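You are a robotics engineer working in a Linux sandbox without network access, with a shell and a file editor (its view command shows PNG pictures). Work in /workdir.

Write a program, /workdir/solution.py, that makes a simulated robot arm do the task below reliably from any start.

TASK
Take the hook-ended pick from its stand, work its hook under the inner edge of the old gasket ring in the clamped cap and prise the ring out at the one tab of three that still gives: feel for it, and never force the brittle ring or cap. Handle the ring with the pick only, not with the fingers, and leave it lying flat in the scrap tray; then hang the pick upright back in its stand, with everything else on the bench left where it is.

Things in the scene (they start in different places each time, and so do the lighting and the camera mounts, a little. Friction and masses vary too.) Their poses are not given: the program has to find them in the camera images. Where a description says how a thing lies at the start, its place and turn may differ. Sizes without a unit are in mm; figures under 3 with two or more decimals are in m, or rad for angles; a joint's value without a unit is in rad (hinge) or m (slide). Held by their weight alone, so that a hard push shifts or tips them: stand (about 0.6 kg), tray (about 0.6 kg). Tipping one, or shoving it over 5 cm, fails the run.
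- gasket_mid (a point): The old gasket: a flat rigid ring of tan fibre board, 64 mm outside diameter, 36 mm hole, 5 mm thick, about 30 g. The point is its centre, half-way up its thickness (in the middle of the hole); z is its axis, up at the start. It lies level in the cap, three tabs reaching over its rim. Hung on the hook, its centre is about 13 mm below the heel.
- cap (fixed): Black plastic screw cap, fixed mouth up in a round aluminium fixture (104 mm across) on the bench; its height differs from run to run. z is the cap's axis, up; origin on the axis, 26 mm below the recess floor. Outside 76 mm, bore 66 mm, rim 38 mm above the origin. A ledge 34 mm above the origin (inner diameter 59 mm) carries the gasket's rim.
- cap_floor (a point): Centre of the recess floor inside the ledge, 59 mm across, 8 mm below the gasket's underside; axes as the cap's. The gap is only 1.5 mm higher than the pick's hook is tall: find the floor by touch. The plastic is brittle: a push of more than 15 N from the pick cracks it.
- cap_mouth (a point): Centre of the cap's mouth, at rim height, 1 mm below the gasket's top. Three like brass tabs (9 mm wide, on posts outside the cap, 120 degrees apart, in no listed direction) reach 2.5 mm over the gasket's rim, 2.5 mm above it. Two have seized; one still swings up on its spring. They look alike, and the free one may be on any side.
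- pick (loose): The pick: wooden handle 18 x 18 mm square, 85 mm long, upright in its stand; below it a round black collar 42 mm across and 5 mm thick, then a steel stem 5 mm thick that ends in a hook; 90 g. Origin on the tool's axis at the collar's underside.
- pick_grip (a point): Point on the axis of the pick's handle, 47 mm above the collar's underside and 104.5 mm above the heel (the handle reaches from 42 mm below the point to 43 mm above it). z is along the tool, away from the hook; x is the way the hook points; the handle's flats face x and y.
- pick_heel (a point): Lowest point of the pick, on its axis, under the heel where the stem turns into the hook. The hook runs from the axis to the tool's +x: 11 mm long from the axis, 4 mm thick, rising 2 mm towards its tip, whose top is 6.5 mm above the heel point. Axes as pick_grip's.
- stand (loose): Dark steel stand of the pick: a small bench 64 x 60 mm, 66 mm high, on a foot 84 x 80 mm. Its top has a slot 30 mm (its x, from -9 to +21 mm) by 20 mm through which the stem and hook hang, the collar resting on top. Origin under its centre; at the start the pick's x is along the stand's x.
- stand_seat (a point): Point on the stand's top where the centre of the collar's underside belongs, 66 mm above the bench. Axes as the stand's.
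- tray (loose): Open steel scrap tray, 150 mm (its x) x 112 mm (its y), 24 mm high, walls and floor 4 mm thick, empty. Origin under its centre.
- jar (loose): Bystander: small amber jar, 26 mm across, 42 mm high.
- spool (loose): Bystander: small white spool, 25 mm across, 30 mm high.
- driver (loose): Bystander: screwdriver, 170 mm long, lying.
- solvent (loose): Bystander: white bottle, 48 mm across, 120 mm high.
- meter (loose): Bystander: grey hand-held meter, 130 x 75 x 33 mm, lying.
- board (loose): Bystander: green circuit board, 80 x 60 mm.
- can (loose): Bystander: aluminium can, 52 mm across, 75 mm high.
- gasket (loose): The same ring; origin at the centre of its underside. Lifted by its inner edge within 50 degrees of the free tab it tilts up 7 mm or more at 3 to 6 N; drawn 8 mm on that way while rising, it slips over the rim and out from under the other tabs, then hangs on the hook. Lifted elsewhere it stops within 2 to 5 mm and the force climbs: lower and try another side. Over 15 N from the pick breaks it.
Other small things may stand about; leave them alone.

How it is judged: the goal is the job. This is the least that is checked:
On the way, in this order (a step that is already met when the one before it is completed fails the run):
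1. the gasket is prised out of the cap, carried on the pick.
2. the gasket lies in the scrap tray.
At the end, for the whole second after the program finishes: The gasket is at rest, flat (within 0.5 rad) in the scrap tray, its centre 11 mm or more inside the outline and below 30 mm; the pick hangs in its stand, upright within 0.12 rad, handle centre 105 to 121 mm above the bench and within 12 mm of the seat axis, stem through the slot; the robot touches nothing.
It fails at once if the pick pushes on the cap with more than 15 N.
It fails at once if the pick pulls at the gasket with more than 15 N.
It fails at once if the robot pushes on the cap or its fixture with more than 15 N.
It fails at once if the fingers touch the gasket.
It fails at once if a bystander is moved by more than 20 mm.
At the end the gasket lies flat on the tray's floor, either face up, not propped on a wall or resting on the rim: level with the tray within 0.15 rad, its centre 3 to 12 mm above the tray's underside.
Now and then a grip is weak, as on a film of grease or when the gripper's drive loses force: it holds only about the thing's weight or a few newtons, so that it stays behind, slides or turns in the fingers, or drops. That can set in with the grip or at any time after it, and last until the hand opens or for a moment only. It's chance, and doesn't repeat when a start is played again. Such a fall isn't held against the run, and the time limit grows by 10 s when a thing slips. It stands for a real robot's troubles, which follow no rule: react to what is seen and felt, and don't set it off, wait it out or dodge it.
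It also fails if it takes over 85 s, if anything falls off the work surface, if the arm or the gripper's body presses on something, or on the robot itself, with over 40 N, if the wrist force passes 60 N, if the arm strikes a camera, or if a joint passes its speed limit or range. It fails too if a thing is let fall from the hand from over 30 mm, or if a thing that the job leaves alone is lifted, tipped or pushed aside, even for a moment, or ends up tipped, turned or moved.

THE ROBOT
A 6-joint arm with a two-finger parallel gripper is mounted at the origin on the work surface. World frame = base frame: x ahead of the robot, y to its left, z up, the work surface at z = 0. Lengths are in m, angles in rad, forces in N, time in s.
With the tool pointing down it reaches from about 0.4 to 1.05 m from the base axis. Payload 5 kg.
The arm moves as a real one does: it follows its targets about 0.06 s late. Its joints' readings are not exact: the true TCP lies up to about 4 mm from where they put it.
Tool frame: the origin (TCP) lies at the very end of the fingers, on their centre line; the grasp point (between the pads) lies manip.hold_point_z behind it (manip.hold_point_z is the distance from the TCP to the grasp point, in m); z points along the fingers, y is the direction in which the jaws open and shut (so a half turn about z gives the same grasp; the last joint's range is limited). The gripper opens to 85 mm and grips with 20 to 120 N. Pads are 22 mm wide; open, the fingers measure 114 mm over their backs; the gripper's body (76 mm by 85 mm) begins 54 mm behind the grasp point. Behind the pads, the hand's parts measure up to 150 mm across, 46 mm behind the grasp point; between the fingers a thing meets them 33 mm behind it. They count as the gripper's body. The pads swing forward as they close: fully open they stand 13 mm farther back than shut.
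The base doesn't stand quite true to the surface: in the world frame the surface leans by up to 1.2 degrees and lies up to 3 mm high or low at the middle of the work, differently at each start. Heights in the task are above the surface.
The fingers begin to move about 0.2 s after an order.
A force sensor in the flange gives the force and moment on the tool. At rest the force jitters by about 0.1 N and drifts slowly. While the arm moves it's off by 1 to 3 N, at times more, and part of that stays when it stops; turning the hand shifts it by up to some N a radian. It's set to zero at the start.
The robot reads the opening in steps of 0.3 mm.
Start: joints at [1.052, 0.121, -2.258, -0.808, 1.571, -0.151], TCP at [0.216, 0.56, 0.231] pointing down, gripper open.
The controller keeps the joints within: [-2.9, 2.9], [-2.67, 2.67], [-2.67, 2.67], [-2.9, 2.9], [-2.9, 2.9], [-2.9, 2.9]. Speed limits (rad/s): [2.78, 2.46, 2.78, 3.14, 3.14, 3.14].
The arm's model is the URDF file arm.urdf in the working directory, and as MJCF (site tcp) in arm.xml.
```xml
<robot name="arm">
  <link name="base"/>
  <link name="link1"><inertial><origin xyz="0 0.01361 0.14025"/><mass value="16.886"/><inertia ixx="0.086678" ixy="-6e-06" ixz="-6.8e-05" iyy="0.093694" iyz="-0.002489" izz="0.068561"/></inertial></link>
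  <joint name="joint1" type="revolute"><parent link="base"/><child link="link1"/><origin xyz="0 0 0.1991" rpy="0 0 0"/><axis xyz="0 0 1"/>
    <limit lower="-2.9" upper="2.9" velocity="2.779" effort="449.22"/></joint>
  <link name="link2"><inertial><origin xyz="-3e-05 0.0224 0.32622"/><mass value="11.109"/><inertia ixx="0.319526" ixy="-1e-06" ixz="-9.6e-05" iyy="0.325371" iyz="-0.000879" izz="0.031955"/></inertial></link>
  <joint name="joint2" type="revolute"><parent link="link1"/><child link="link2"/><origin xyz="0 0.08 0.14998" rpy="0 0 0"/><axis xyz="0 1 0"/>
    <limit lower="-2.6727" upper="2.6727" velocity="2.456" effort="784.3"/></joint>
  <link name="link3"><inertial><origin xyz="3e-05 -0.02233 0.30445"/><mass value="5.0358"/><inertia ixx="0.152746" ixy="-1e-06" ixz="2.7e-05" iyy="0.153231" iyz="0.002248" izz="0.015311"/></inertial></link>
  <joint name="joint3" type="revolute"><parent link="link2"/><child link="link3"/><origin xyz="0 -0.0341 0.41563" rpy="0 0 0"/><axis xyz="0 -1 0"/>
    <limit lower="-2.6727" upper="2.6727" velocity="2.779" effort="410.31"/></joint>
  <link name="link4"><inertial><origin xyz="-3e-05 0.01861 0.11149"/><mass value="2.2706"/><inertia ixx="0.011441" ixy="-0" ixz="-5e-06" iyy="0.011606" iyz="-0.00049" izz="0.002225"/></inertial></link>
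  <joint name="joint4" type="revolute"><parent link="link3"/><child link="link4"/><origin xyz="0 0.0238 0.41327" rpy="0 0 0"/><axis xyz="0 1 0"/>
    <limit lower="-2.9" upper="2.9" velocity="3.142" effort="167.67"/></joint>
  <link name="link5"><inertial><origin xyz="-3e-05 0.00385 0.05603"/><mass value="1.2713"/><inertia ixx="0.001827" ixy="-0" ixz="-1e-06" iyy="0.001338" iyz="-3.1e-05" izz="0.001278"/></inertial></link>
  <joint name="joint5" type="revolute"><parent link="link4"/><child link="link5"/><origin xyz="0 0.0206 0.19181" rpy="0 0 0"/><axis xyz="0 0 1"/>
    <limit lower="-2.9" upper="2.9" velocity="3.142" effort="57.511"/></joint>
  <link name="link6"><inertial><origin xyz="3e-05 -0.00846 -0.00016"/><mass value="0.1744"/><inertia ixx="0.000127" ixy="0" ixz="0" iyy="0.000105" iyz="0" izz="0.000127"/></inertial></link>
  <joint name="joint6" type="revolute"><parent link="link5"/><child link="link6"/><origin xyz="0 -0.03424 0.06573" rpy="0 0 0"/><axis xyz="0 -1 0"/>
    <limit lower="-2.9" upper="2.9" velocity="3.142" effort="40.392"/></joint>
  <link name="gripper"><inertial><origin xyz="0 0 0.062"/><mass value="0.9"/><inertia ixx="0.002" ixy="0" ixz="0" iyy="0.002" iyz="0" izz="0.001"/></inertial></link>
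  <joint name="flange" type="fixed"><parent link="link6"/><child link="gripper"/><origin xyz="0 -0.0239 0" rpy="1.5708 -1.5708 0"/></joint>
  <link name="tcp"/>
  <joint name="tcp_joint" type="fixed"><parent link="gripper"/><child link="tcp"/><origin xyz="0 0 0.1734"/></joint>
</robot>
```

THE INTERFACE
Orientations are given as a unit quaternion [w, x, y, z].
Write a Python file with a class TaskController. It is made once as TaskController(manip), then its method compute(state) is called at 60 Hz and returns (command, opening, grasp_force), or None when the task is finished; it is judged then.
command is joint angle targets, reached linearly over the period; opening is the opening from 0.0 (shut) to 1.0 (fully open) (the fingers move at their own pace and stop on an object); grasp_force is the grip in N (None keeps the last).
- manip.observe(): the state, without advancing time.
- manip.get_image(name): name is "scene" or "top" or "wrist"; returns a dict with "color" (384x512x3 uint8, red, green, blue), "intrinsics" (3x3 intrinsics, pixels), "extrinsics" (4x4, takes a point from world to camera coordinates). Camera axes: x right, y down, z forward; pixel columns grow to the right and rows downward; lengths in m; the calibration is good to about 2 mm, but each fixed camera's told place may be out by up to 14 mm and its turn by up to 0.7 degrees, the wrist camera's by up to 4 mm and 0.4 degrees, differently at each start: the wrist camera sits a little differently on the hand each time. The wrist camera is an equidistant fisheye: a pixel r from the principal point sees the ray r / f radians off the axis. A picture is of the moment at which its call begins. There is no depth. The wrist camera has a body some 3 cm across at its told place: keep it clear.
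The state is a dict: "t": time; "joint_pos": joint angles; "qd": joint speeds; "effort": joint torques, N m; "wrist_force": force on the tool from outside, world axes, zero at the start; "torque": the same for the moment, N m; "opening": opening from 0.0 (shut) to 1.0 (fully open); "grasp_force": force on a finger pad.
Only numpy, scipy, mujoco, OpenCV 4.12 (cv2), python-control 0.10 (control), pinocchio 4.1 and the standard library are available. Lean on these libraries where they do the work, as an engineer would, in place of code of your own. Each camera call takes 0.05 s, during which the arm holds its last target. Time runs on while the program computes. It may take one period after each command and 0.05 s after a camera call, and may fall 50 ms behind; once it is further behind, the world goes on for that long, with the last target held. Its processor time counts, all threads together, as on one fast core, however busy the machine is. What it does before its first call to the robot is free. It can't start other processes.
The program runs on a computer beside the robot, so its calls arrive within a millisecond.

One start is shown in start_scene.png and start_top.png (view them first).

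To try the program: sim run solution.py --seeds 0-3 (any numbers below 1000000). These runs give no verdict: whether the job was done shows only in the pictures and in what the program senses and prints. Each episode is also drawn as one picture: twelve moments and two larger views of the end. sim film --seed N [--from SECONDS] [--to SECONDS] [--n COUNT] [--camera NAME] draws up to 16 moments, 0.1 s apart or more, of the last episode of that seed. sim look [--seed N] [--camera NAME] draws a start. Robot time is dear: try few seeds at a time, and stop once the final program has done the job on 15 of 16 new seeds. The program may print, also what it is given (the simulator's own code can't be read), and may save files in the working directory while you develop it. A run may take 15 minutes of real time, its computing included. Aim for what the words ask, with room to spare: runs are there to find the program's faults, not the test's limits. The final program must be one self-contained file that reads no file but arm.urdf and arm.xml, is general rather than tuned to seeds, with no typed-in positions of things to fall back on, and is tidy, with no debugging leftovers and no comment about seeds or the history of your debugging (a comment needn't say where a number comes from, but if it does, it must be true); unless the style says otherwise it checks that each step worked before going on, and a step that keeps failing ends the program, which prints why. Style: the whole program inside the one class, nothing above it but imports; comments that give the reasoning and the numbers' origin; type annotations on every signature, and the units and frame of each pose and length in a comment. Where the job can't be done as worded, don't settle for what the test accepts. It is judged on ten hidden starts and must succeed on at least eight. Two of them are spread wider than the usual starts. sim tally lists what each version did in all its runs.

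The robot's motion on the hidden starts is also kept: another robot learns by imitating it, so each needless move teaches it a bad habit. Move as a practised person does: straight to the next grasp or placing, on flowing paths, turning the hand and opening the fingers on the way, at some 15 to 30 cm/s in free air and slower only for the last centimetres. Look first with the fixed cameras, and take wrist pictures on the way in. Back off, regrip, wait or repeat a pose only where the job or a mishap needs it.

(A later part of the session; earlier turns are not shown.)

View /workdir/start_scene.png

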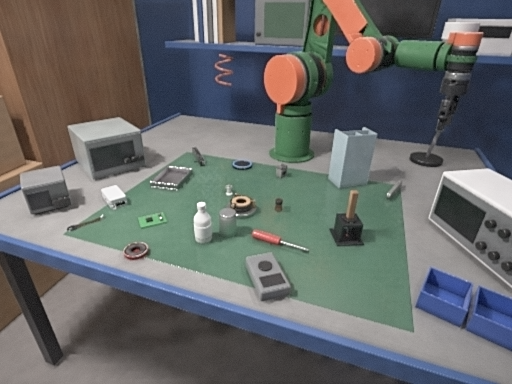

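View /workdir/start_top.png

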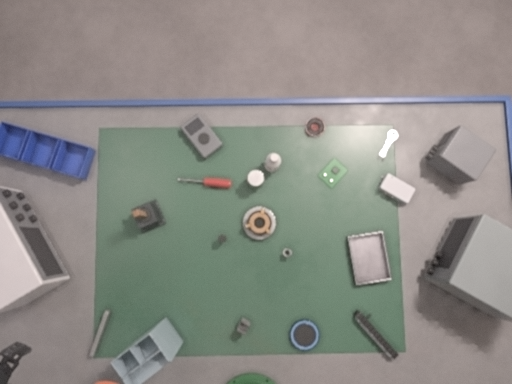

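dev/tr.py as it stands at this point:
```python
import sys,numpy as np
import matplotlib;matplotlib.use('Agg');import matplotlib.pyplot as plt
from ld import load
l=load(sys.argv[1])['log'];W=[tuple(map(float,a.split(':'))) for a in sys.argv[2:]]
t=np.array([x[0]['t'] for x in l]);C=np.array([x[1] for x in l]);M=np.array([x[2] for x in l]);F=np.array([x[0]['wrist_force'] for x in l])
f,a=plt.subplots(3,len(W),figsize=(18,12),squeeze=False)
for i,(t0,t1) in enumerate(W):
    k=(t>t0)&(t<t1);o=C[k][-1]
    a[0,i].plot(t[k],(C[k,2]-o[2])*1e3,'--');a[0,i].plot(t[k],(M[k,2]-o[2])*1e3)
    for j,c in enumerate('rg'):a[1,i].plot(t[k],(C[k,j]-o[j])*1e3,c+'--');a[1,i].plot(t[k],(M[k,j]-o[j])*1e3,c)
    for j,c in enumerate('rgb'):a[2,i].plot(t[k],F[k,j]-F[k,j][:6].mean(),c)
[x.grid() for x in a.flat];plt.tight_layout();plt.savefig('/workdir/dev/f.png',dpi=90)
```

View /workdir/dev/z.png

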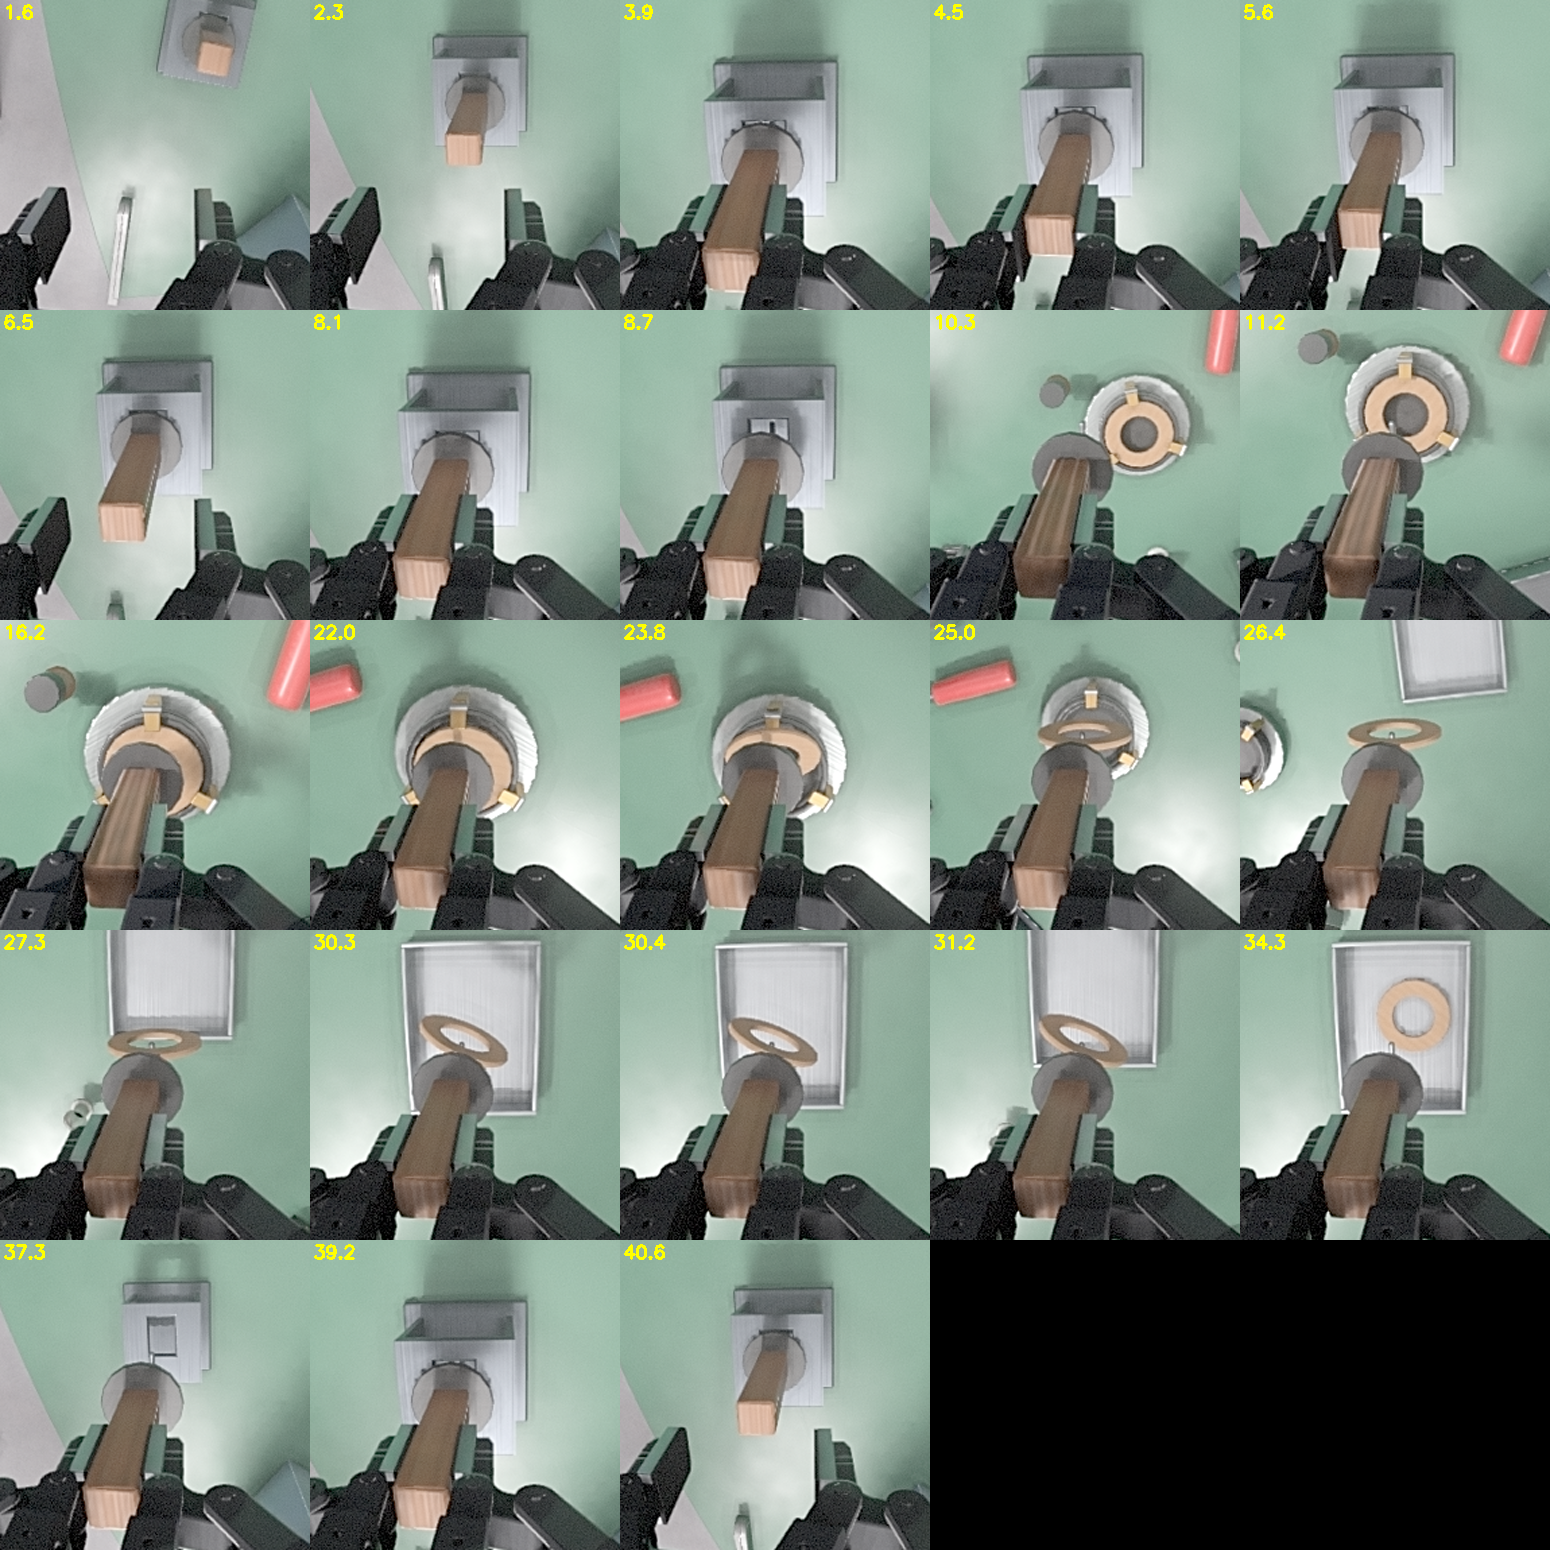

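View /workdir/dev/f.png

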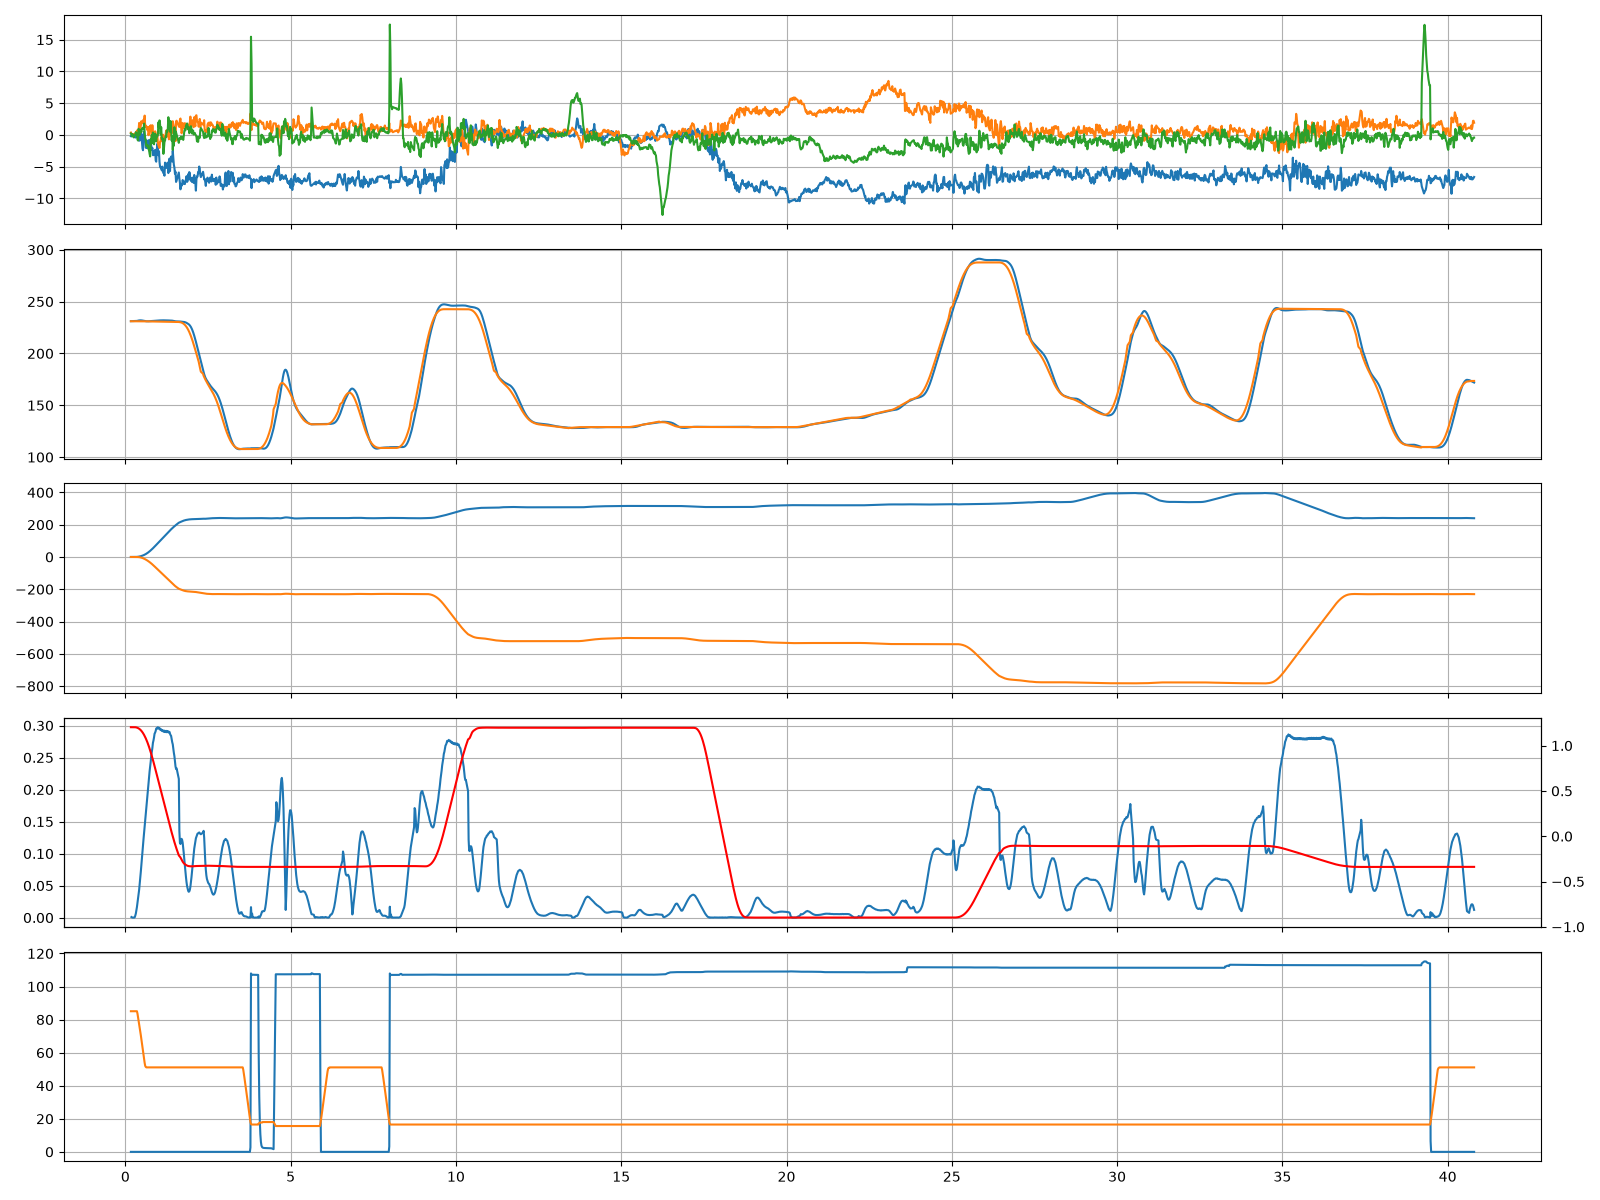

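```bash
cd /workdir; python dev/tr.py 1 12:14.2 14.5:17.5 19.8:24.2 38.3:39.7; sim film --seed 1 --from 28.2 --to 34.2 --n 16 --camera wrist
```

View /workdir/dev/f.png

View /workdir/pics/part_2_1.png

```text
picture: /workdir/pics/part_2_1.png
```

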